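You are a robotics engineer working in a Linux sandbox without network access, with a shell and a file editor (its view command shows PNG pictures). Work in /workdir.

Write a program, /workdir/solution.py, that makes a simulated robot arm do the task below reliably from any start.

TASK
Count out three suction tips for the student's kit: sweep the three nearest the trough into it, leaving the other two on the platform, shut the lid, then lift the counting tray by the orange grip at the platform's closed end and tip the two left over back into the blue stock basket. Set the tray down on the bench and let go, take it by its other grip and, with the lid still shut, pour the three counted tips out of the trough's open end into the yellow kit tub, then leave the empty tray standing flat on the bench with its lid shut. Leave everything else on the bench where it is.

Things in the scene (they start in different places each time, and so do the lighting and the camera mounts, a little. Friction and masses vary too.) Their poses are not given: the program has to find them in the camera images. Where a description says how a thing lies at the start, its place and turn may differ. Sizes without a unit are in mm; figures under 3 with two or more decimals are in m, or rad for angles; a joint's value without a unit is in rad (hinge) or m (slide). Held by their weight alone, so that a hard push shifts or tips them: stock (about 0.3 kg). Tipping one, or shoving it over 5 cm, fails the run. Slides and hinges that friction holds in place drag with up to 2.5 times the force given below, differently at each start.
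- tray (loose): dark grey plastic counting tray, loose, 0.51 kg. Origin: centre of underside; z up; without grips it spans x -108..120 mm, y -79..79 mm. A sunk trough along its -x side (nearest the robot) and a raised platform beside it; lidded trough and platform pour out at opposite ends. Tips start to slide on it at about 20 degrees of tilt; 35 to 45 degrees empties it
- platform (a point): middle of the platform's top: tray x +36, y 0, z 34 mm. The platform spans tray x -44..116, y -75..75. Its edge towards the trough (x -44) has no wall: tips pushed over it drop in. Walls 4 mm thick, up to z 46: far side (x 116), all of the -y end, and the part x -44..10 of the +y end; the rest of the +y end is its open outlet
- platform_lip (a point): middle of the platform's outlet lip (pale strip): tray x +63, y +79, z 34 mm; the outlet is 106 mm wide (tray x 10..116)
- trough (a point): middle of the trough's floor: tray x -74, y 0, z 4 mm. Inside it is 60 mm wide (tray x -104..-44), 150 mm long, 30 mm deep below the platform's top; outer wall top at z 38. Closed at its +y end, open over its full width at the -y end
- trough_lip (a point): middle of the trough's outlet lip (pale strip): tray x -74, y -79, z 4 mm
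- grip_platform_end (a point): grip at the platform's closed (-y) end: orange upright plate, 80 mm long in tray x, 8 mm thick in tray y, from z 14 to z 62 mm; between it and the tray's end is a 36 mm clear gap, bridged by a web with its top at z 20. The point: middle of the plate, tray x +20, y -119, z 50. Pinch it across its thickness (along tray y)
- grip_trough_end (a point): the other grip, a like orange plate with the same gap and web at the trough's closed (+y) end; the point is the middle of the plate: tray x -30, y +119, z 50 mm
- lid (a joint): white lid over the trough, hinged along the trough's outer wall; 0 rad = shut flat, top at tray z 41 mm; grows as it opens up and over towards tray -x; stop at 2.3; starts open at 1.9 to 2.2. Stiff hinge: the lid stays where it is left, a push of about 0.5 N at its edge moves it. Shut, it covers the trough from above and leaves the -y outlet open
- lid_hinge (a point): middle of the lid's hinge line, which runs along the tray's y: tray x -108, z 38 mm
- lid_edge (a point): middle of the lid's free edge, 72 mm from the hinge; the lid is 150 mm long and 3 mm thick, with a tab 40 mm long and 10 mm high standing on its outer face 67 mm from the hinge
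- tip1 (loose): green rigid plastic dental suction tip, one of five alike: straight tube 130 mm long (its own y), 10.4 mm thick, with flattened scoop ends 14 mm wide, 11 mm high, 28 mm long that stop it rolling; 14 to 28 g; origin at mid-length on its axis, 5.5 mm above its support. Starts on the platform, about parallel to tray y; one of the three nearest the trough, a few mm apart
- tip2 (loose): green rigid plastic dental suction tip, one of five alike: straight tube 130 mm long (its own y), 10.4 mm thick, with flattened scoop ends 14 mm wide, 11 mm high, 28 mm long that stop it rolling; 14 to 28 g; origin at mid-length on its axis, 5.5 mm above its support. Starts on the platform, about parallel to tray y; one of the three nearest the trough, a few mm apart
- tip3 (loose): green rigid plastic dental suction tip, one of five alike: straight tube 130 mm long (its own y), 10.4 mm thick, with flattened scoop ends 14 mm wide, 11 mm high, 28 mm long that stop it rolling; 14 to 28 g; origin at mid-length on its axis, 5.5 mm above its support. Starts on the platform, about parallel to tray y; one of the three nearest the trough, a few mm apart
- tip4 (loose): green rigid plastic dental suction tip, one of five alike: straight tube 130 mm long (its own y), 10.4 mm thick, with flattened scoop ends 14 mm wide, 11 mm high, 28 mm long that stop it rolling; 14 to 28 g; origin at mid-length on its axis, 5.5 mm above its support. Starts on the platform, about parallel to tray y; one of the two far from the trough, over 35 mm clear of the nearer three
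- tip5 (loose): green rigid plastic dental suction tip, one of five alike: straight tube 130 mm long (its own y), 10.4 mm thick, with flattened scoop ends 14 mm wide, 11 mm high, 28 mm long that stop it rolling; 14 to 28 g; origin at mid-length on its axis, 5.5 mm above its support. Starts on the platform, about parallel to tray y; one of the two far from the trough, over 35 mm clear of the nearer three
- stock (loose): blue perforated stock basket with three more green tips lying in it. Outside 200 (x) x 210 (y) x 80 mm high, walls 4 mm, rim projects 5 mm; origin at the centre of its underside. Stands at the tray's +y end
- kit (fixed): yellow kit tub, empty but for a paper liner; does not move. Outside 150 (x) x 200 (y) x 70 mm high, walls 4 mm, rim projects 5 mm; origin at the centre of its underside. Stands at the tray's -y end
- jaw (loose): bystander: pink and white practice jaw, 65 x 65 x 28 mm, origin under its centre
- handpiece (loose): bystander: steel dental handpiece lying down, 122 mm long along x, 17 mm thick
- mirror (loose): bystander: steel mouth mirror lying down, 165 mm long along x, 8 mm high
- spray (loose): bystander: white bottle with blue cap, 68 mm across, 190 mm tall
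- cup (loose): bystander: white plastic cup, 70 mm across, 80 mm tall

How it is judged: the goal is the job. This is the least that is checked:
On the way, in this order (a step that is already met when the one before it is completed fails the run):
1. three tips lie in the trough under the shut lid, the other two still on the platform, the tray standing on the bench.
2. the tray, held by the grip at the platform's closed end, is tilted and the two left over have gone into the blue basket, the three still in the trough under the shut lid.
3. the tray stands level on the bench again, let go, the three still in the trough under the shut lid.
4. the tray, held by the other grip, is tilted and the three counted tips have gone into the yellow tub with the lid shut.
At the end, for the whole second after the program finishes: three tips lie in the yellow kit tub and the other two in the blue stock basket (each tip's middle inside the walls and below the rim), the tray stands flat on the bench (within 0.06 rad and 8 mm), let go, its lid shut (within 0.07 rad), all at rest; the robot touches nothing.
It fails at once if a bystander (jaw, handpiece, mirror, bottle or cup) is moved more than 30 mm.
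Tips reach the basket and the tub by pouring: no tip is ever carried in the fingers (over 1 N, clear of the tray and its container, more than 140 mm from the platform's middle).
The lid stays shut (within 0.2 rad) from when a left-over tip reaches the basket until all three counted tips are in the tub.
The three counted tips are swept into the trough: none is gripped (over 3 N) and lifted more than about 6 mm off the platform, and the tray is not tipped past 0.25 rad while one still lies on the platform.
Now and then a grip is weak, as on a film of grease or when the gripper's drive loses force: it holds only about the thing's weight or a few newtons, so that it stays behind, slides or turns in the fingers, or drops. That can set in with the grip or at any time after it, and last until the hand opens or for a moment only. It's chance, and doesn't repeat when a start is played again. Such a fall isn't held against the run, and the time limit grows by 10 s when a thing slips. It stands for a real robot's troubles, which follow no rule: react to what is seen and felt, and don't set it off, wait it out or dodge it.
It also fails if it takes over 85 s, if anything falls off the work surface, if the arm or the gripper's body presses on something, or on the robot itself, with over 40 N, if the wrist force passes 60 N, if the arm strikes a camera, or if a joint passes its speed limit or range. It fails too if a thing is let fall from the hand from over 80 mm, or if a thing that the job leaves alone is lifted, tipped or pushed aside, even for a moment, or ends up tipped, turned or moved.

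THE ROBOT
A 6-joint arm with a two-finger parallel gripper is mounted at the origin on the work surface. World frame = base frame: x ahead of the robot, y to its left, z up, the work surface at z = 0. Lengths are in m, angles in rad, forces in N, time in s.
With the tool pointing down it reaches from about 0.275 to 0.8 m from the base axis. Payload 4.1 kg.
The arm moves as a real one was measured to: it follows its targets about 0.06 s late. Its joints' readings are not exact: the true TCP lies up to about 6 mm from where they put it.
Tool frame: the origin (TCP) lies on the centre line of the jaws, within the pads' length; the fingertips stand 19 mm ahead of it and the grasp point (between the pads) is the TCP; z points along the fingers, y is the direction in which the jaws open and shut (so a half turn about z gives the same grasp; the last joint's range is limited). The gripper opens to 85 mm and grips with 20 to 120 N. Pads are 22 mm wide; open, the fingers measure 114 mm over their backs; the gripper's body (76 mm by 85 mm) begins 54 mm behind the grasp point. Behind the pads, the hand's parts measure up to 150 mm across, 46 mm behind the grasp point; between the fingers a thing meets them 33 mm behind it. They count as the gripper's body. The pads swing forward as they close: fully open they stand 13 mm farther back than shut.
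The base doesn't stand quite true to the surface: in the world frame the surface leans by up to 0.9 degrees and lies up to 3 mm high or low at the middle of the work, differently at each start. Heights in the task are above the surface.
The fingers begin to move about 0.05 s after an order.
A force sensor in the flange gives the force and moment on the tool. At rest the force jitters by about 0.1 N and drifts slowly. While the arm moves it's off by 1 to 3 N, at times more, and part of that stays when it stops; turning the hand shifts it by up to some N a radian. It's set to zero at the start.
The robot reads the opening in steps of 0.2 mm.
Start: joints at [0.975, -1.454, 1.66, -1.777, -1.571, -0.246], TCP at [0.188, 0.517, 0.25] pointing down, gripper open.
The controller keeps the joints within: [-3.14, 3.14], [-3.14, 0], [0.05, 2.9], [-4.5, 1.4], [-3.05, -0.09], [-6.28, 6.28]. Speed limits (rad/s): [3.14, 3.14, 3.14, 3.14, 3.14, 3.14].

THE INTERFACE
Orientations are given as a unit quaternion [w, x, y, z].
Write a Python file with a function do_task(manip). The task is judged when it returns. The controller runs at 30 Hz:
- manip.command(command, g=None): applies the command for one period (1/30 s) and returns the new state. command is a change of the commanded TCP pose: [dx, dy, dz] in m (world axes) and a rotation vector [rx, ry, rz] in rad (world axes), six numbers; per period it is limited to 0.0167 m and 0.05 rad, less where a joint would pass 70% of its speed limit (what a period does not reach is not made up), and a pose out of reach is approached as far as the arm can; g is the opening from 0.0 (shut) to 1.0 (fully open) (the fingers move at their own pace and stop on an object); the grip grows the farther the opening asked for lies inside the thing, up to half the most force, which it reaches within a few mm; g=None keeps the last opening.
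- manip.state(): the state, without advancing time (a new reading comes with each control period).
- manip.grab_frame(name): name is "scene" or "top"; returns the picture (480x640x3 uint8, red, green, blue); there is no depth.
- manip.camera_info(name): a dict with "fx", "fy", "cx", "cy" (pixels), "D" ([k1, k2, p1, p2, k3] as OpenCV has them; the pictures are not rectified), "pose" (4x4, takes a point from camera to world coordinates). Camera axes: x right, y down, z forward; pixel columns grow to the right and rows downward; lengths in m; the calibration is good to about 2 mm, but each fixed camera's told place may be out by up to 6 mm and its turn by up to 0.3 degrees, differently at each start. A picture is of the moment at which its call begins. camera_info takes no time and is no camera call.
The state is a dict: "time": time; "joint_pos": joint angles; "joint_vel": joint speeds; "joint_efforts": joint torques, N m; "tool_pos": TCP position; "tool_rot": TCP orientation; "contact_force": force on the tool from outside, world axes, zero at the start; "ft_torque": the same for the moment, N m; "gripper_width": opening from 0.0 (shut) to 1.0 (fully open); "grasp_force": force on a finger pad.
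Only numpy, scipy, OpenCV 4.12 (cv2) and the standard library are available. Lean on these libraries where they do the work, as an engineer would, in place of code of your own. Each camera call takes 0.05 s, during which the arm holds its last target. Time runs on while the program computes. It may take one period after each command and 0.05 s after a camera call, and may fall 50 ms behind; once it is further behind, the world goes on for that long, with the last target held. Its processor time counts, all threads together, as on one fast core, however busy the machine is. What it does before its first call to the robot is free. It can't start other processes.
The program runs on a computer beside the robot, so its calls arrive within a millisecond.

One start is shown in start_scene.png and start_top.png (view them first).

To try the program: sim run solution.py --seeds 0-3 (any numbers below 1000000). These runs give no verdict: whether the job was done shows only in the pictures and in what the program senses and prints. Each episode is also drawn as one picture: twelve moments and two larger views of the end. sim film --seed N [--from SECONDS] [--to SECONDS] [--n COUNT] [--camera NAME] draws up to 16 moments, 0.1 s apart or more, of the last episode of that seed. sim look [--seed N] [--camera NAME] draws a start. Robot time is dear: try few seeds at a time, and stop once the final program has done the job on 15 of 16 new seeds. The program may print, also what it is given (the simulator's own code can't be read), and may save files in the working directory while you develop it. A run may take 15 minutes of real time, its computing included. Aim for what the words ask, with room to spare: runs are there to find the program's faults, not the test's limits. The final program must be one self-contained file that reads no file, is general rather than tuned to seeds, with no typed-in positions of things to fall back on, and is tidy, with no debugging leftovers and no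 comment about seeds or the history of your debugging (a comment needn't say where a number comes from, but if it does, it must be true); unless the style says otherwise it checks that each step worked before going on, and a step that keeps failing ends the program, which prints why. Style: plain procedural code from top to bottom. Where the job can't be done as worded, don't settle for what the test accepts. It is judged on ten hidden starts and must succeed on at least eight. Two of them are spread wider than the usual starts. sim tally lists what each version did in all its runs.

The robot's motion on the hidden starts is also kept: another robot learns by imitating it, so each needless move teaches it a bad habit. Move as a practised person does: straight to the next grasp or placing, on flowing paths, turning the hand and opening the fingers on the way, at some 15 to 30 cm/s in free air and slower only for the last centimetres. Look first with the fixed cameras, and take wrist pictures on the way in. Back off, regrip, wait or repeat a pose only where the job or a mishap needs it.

View /workdir/start_scene.png

View /workdir/start_top.png

```bash
cd /workdir; ls -la; sim --help; sim run --help; sim film --help; sim look --help; nproc; python3 -c "import matplotlib; print(matplotlib.__version__)"
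```

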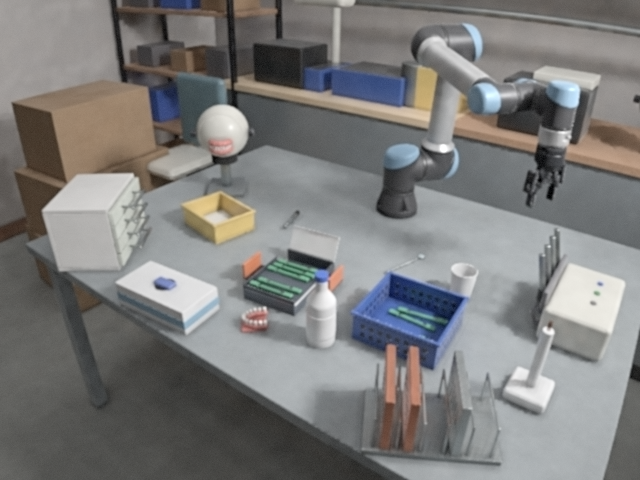

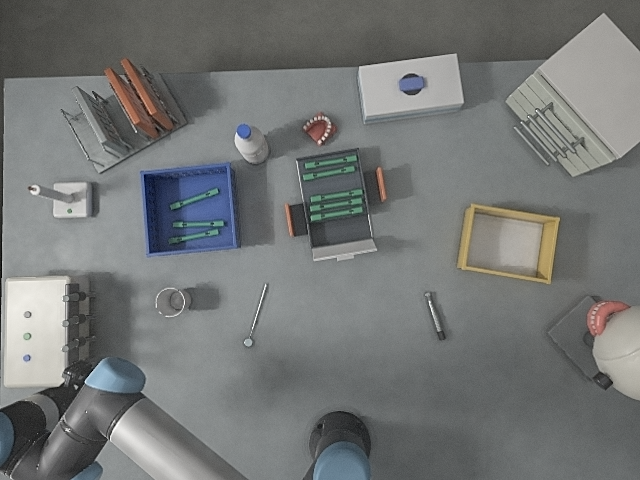

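```text
total 812
drwxr-xr-x  3 agent agent   4096 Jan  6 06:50 .
drwxr-xr-x 23 root  root    4096 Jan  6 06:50 ..
drwxr-xr-x  2 agent agent   4096 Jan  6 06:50 pics
-rw-r--r--  1 agent agent 391646 Jan  1  1970 start_scene.png
-rw-r--r--  1 agent agent 425475 Jan  1  1970 start_top.png
usage: sim [-h] {run,look,film,tally} ...

positional arguments:
  {run,look,film,tally}

options:
  -h, --help            show this help message and exit
usage: sim run [-h] [--seeds SEEDS] [--film] program

positional arguments:
  program

options:
  -h, --help     show this help message and exit
  --seeds SEEDS
  --film
usage: sim film [-h] [--seed SEED] [--from START] [--to STOP] [--n N]
                [--camera CAMERA]

options:
  -h, --help       show this help message and exit
  --seed SEED
  --from START
  --to STOP
  --n N
  --camera CAMERA
usage: sim look [-h] [--seed SEED] [--camera CAMERA]

options:
  -h, --help       show this help message and exit
  --seed SEED
  --camera CAMERA
4
Traceback (most recent call last):
  File "<string>", line 1, in <module>
    import matplotlib; print(matplotlib.__version__)
    ^^^^^^^^^^^^^^^^^
ModuleNotFoundError: No module named 'matplotlib'
```

```bash
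cd /workdir; mkdir -p d; cat > grab.py <<'E'
import numpy as np, cv2, pickle, time, os
def do_task(m):
    o={}
    for n in('top','scene'):
        o[n]=m.grab_frame(n); o[n+'_i']=m.camera_info(n)
    o['s']=m.state()
    k=len([f for f in os.listdir('d') if f.startswith('s')])
    pickle.dump(o,open('d/s%02d.pkl'%k,'wb'))
    print(o['top_i'],o['scene_i'],o['s'])
E
sim run grab.py --seeds 0-1; ls d pics; sim look --seed 2 --camera top; sim tally
```

```text
seed 0: ran (1.4 s)
  peaks (forces smoothed over 0.04 s; joint_speed as a share of its limit): {'wrist_N': 0.02, 'joint_speed': 0.0}
  printed:
    {'fx': 505.68648243057066, 'fy': 505.68648243057066, 'cx': 318.5998735205849, 'cy': 237.19331247339863, 'D': array([0.01611611, 0.        , 0.        , 0.        , 0.        ]), 'pose': array([[-7.35008571e-03, -9.96251798e-01,  8.61877729e-02,
             4.04767409e-01],
           [-9.99952281e-01,  7.87725356e-03,  5.77800121e-03,
            -1.13382386e-03],
           [-6.43526703e-03, -8.61411913e-02, -9.96262156e-01,
             1.29008042e+00],
           [ 0.00000000e+00,  0.00000000e+00,  0.00000000e+00,
             1.00000000e+00]])} {'fx': 498.86061065628763, 'fy': 498.86061065628763, 'cx': 326.22415533818037, 'cy': 238.71561716106393, 'D': array([-0.1214504,  0.       ,  0.       ,  0.       ,  0.       ]), 'pose': array([[-0.58797366,  0.41832419, -0.69230907,  1.48668269],
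           [ 0.8087319 ,  0.32040505, -0.49324772,  0.73092435],
           [ 0.01548187, -0.8499091 , -0.52670185,  0.83949387],
           [ 0.        ,  0.        ,  0.        ,  1.        ]])} {'time': 0.1, 'joint_pos': array([ 0.974916, -1.453512,  1.659996, -1.777308, -1.570788, -0.246084]), 'joint_vel': array([ 0.00074803, -0.00138065,  0.00175279,  0.00125135,  0.00029277,
            0.00105113]), 'joint_efforts': array([-3.35300350e-02, -2.82237404e+01, -2.26340887e+01, -2.51198422e+00,
           -4.55641483e-03,  2.50293407e-03]), 'tool_pos': array([0.18846323, 0.51668779, 0.25031526]), 'tool_rot': array([-8.82141213e-06,  8.19361482e-01,  5.73277212e-01,  1.14441311e-05]), 'contact_force': array([-0.01451199, -0.11593227,  0.04756243]), 'ft_torque': array([-0.00566991, -0.00539428, -0.00592709]), 'grasp_force': 0.0, 'gripper_width': 1.0001405152224825}
seed 1: ran (1.4 s)
  peaks (forces smoothed over 0.04 s; joint_speed as a share of its limit): {'wrist_N': 0.02, 'joint_speed': 0.0}
  printed:
    {'fx': 505.68648243057066, 'fy': 505.68648243057066, 'cx': 318.5998735205849, 'cy': 237.19331247339863, 'D': array([0.01611611, 0.        , 0.        , 0.        , 0.        ]), 'pose': array([[-2.01413689e-02, -9.96332042e-01,  8.31672295e-02,
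             4.03193967e-01],
           [-9.99795566e-01,  2.02192222e-02,  9.38783913e-05,
             2.12865676e-02],
           [-1.77511074e-03, -8.31483364e-02, -9.96535601e-01,
             1.30973655e+00],
           [ 0.00000000e+00,  0.00000000e+00,  0.00000000e+00,
             1.00000000e+00]])} {'fx': 498.86061065628763, 'fy': 498.86061065628763, 'cx': 326.22415533818037, 'cy': 238.71561716106393, 'D': array([-0.1214504,  0.       ,  0.       ,  0.       ,  0.       ]), 'pose': array([[-0.57158781,  0.40620774, -0.71293944,  1.49901086],
           [ 0.82042256,  0.2976792 , -0.48815357,  0.7171409 ],
           [ 0.01393548, -0.86393424, -0.5034118 ,  0.77967093],
           [ 0.        ,  0.        ,  0.        ,  1.        ]])} {'time': 0.1, 'joint_pos': array([ 0.97488 , -1.453512,  1.659996, -1.77726 , -1.570824, -0.246084]), 'joint_vel': array([ 0.00151776, -0.00074463,  0.00315627,  0.00479922,  0.00015889,
            0.00095929]), 'joint_efforts': array([-4.09493561e-01, -2.76562198e+01, -2.27180122e+01, -2.52850521e+00,
           -1.77923348e-02,  4.61716913e-03]), 'tool_pos': array([0.18848255, 0.51666575, 0.25031046]), 'tool_rot': array([ 1.65501717e-05,  8.19371800e-01,  5.73262464e-01, -4.56486956e-06]), 'contact_force': array([ 0.18579967, -0.03036796,  0.06609492]), 'ft_torque': array([ 0.00490659,  0.01486699, -0.00477365]), 'grasp_force': 0.0, 'gripper_width': 1.0001405152224825}
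2 run
d:
s00.pkl
s01.pkl

pics:
picture: /workdir/pics/look_1.png
version 1, grab.py: 2 runs, on seeds 0-1; peak wrist force 0 N, highest fall 0 mm, largest shift of a thing to be left alone 0 mm
The program as it stands hasn't run.
```

```bash
cd /workdir; sed -i '/print/d' grab.py; sim run grab.py --seeds 2-15 | tail -3; cat > mont.py <<'E'
import pickle,cv2,numpy as np
for n in('top','scene'):
  for a in (0,8):
    ims=[pickle.load(open('d/s%02d.pkl'%k,'rb'))[n][...,::-1] for k in range(a,a+8)]
    ims.append(ims[0]*0)
    cv2.imwrite(f'pics/m_{n}{a}.png',np.vstack([np.hstack(ims[i:i+3]) for i in(0,3,6)]))
E
python3 mont.py
```

View /workdir/pics/m_top0.png

View /workdir/pics/m_top8.png

View /workdir/pics/m_scene0.png

```text
seed 15: ran (1.4 s)
  peaks (forces smoothed over 0.04 s; joint_speed as a share of its limit): {'wrist_N': 0.02, 'joint_speed': 0.0}
14 run
```

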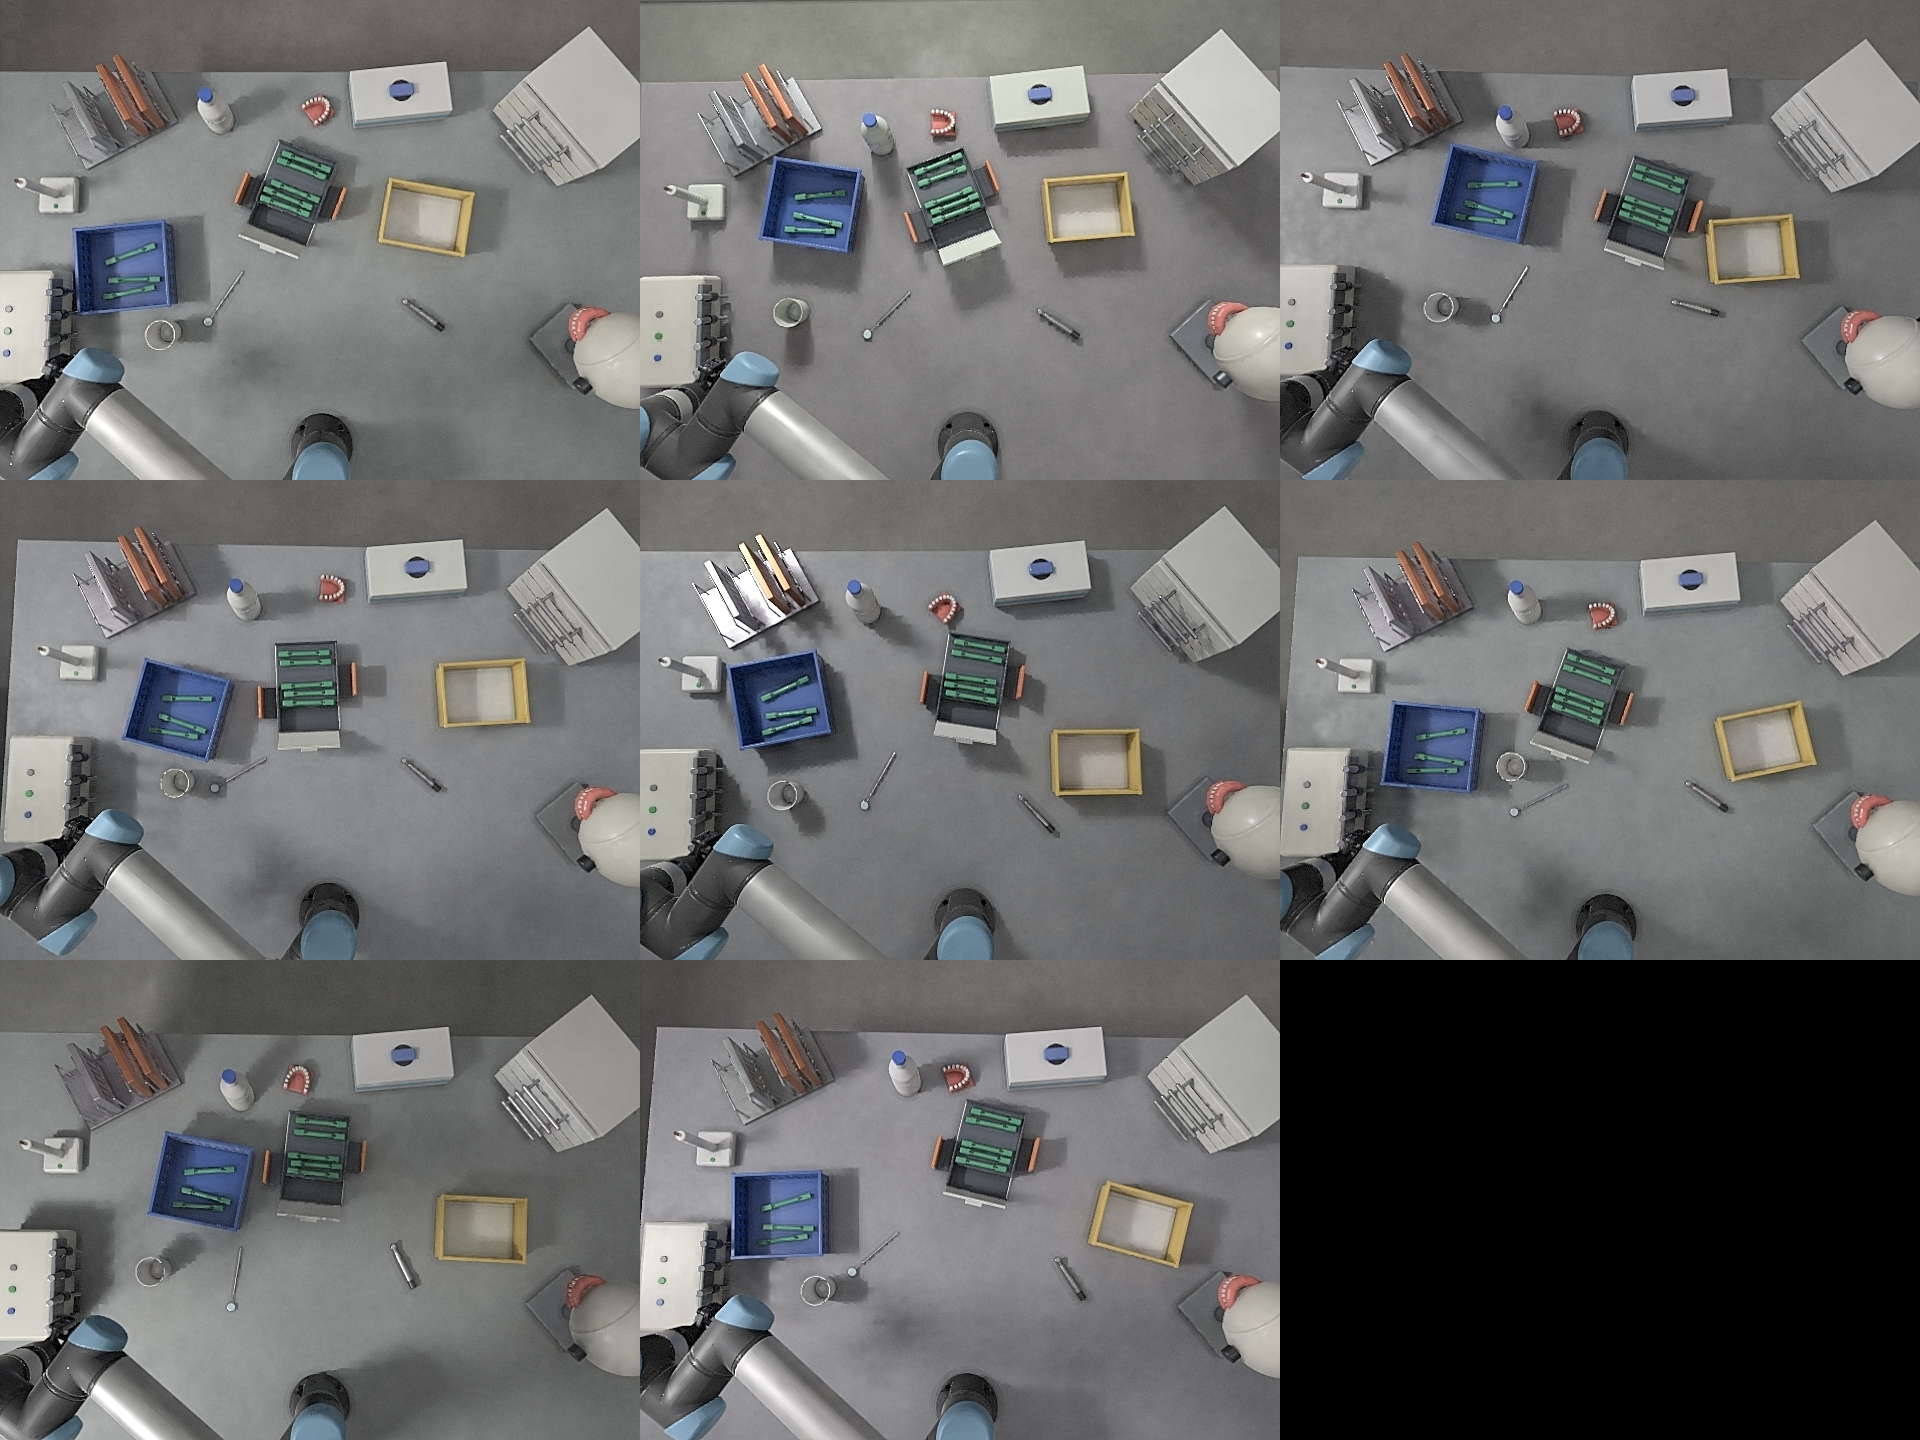

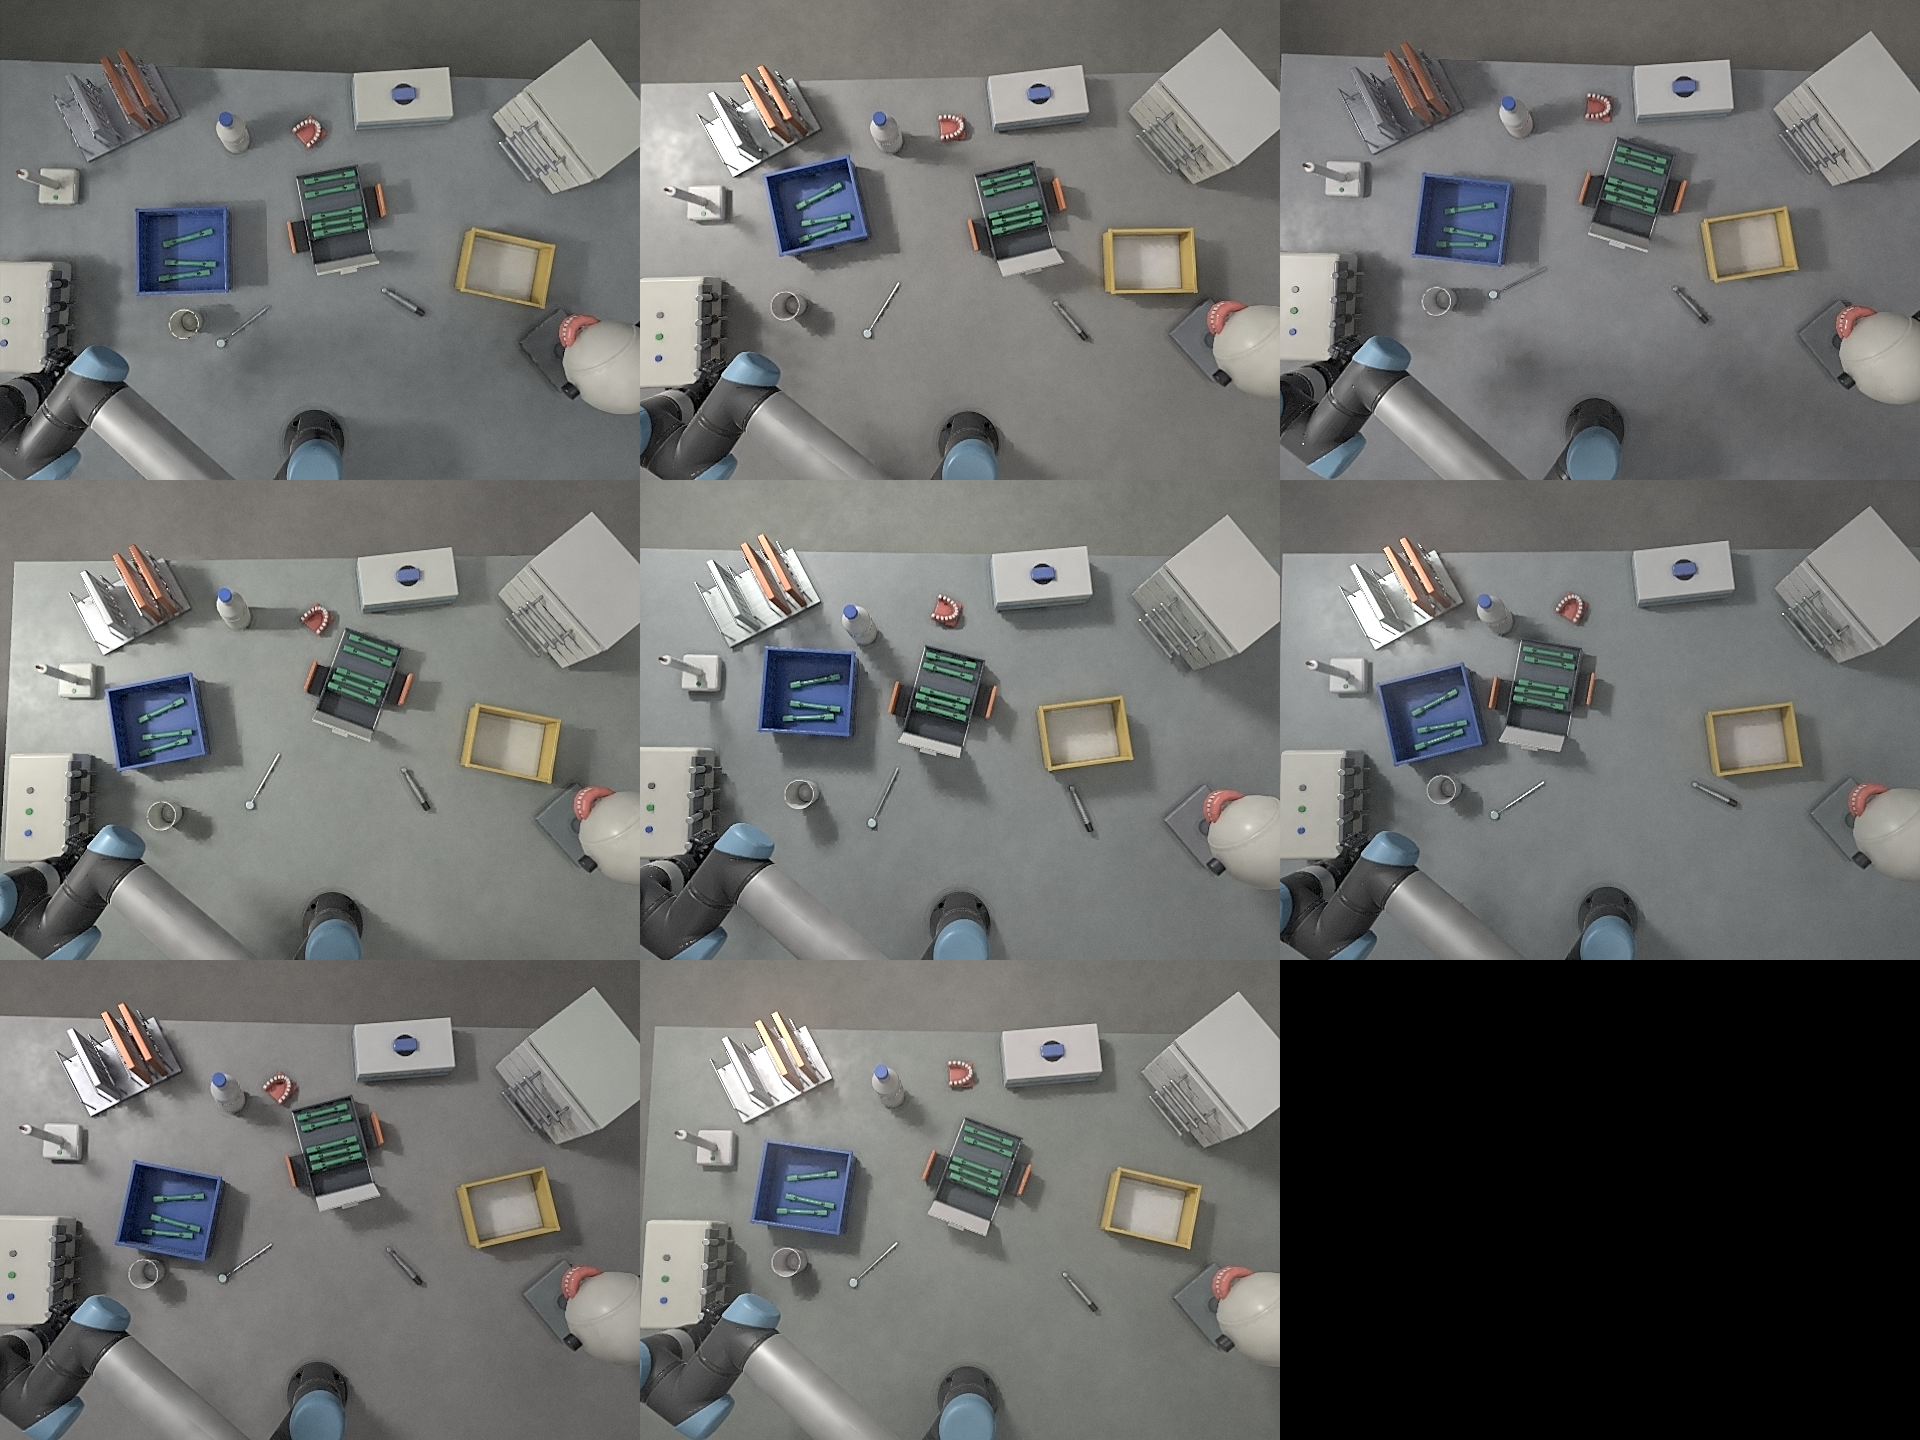

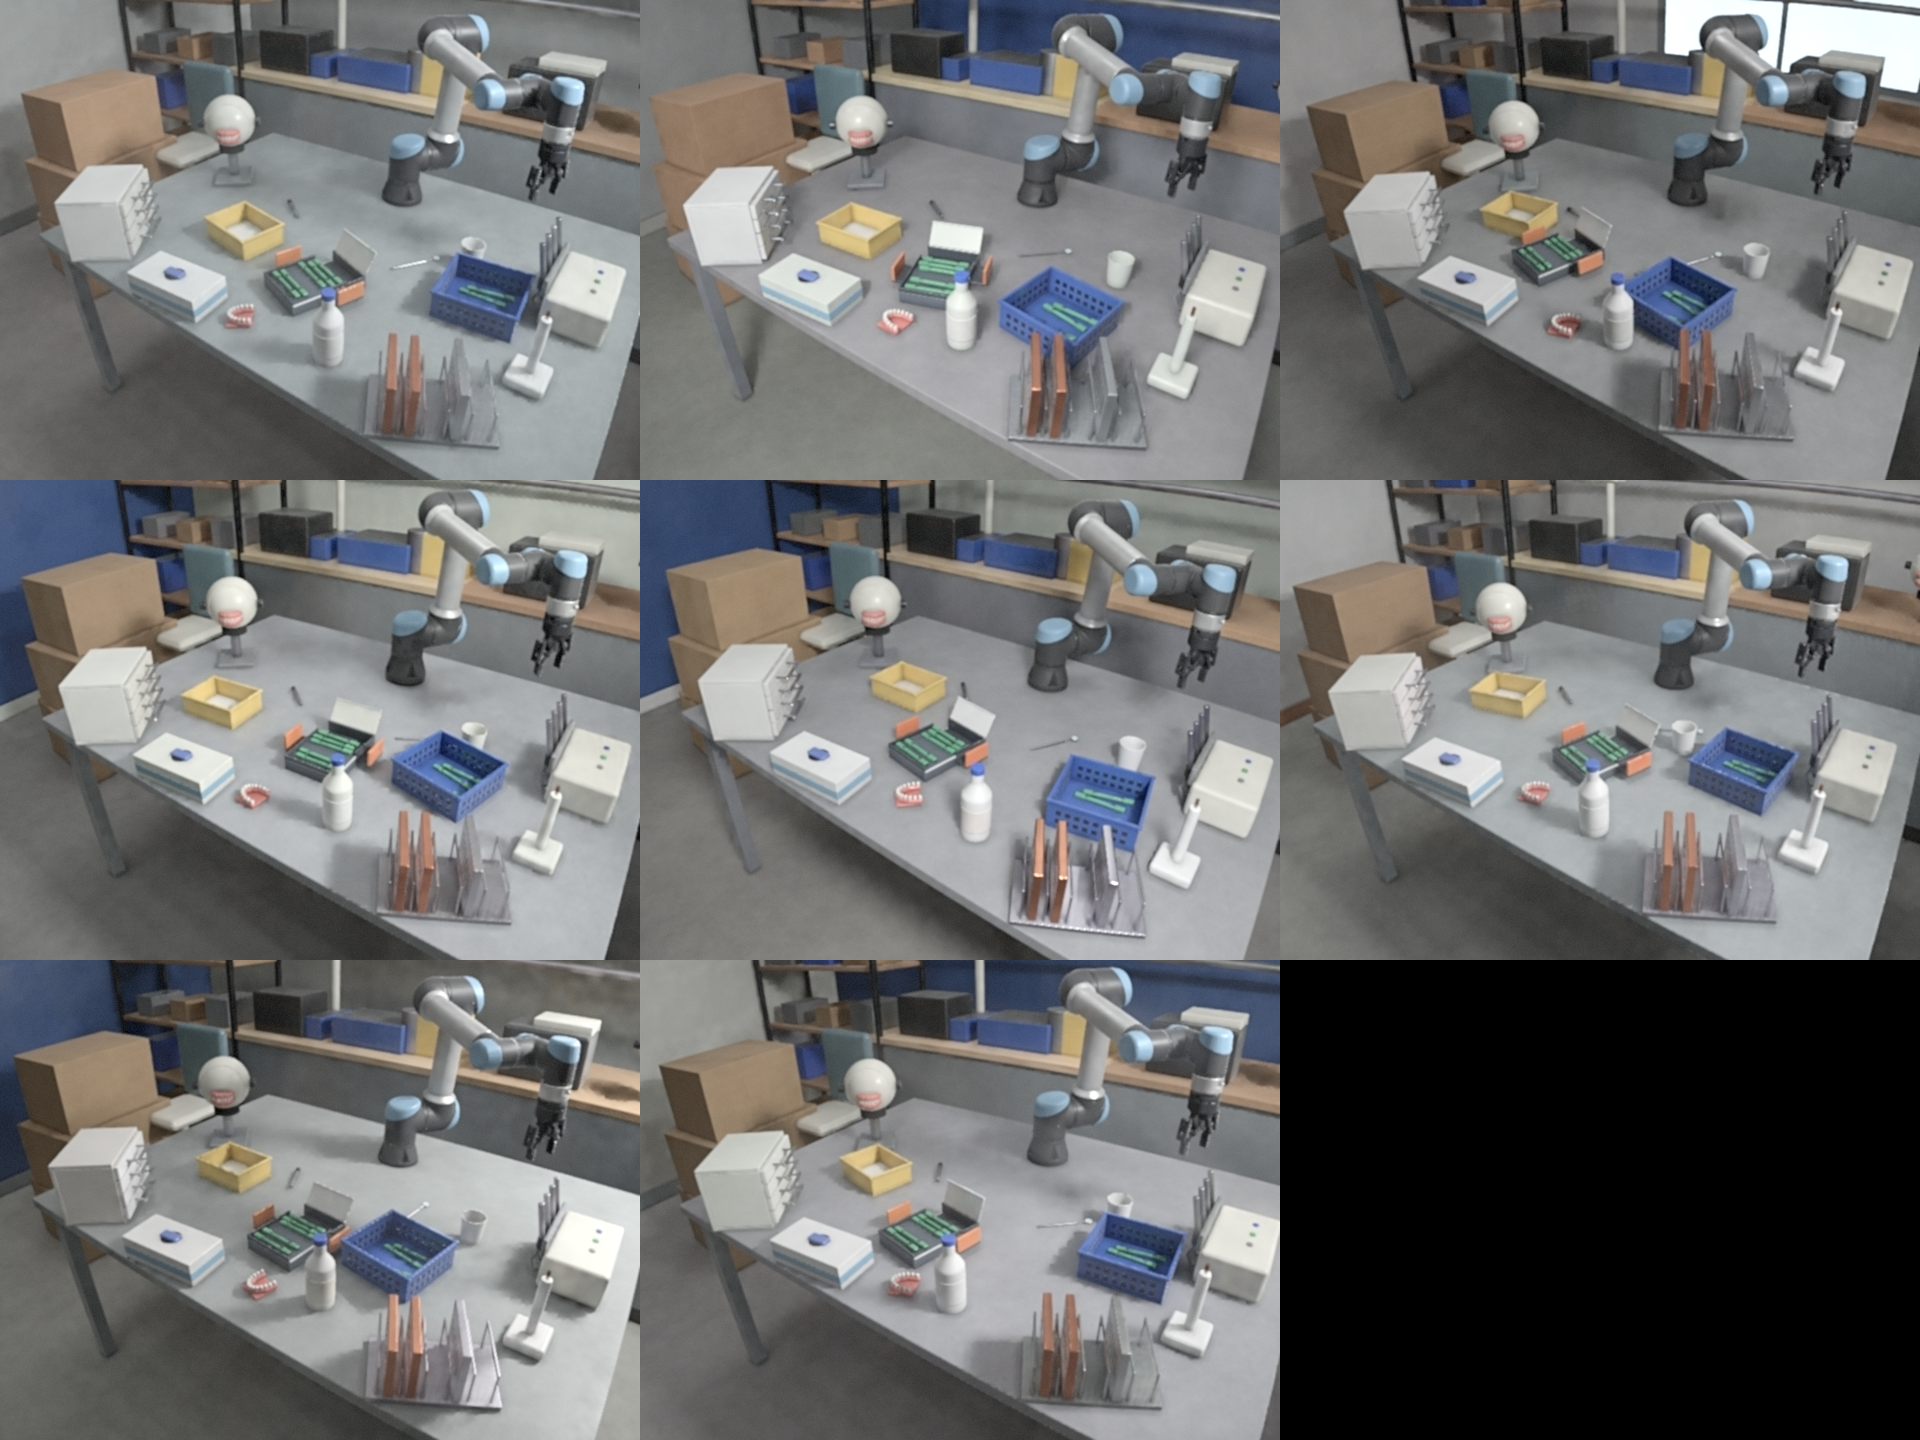

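```bash
cd /workdir; cat > z.py <<'E'
import pickle,cv2,numpy as np
r=[]
for n,box in(('top',(220,115,420,275)),('scene',(210,190,410,350))):
    r.append(np.hstack([cv2.resize(pickle.load(open('d/s%02d.pkl'%k,'rb'))[n][box[1]:box[3],box[0]:box[2],::-1],None,fx=4.5,fy=4.5,interpolation=cv2.INTER_CUBIC) for k in (0,3)]))
cv2.imwrite('pics/z.png',np.vstack(r))
E
python3 z.py
```

View /workdir/pics/z.png

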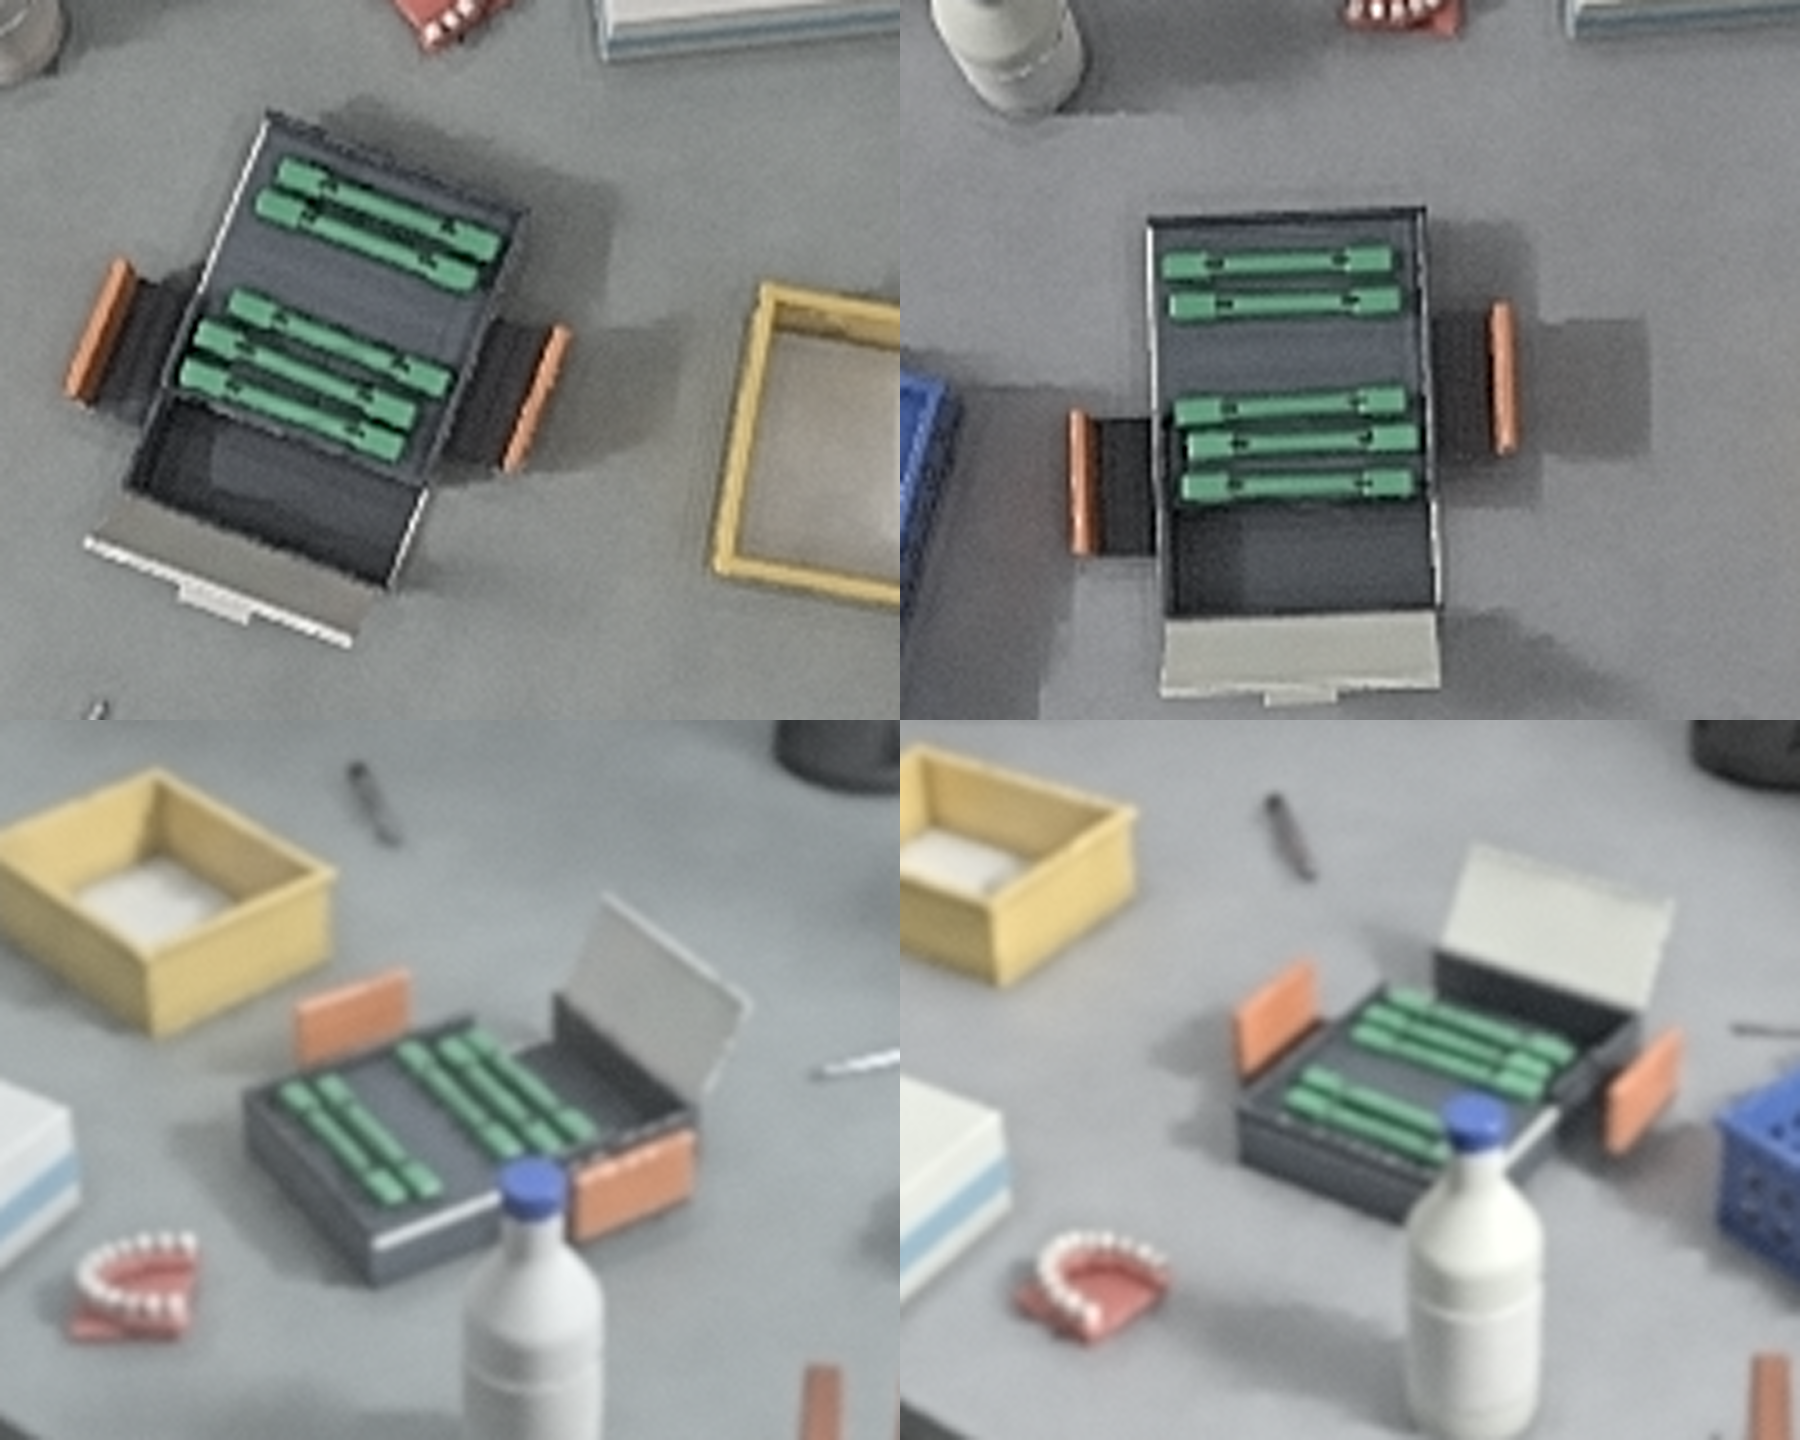

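```bash
cd /workdir; cat > per.py <<'E'
import itertools
import cv2
import numpy as np
from scipy.optimize import least_squares
from scipy.spatial.transform import Rotation

def box(x0,x1,y0,y1,z0,z1):
    return np.array(list(itertools.product((x0,x1),(y0,y1),(z0,z1))))/1000.
GP=box(-20,60,-123,-115,18,62); GT=box(-70,10,115,123,18,62)
STOCK=np.vstack([box(-100,100,-105,105,0,80),box(-105,105,-110,110,77,80)])
KIT=np.vstack([box(-75,75,-100,100,0,70),box(-80,80,-105,105,67,70)])
def place(pose,p):
    return Rotation.from_euler('xyz',pose[3:]).apply(p)+pose[:3]
def flat(x,y,a): return np.array([x,y,0,0,0,a])
def K(c): return np.array([[c['fx'],0,c['cx']],[0,c['fy'],c['cy']],[0,0,1]])
def project(c,p):
    T=c['pose']; q=(np.reshape(p,(-1,3))-T[:3,3])@T[:3,:3]
    return cv2.projectPoints(q,np.zeros(3),np.zeros(3),K(c),np.array(c['D']))[0][:,0]
def back(c,px,z):
    n=cv2.undistortPoints(np.reshape(px,(-1,1,2)).astype(float),K(c),np.array(c['D']))[:,0]
    r=np.c_[n,np.ones(len(n))]@c['pose'][:3,:3].T; o=c['pose'][:3,3]
    return o+r*((z-o[2])/r[:,2:])
HSV=dict(orange=((4,110,60),(16,255,255)),yellow=((17,90,60),(32,255,255)),blue=((106,110,35),(125,255,255)),green=((58,80,50),(85,255,255)),cap=((92,60,70),(108,200,255)))
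def mask(im,c): return cv2.inRange(cv2.cvtColor(im,cv2.COLOR_RGB2HSV),*HSV[c])
if __name__=='__main__':
    import pickle
    for n in('top','scene'):
      out=[]
      for k in (0,1,2,4,6,8,9,13,15):
        im=pickle.load(open('d/s%02d.pkl'%k,'rb'))[n]; v=im//3
        for c,col in dict(orange=(255,120,0),yellow=(255,255,0),blue=(0,0,255),green=(0,255,0),cap=(0,255,255)).items(): v[mask(im,c)>0]=col
        out.append(v[...,::-1])
      cv2.imwrite(f'pics/k_{n}.png',np.vstack([np.hstack(out[i:i+3]) for i in(0,3,6)]))
E
python3 per.py
```

View /workdir/pics/k_top.png

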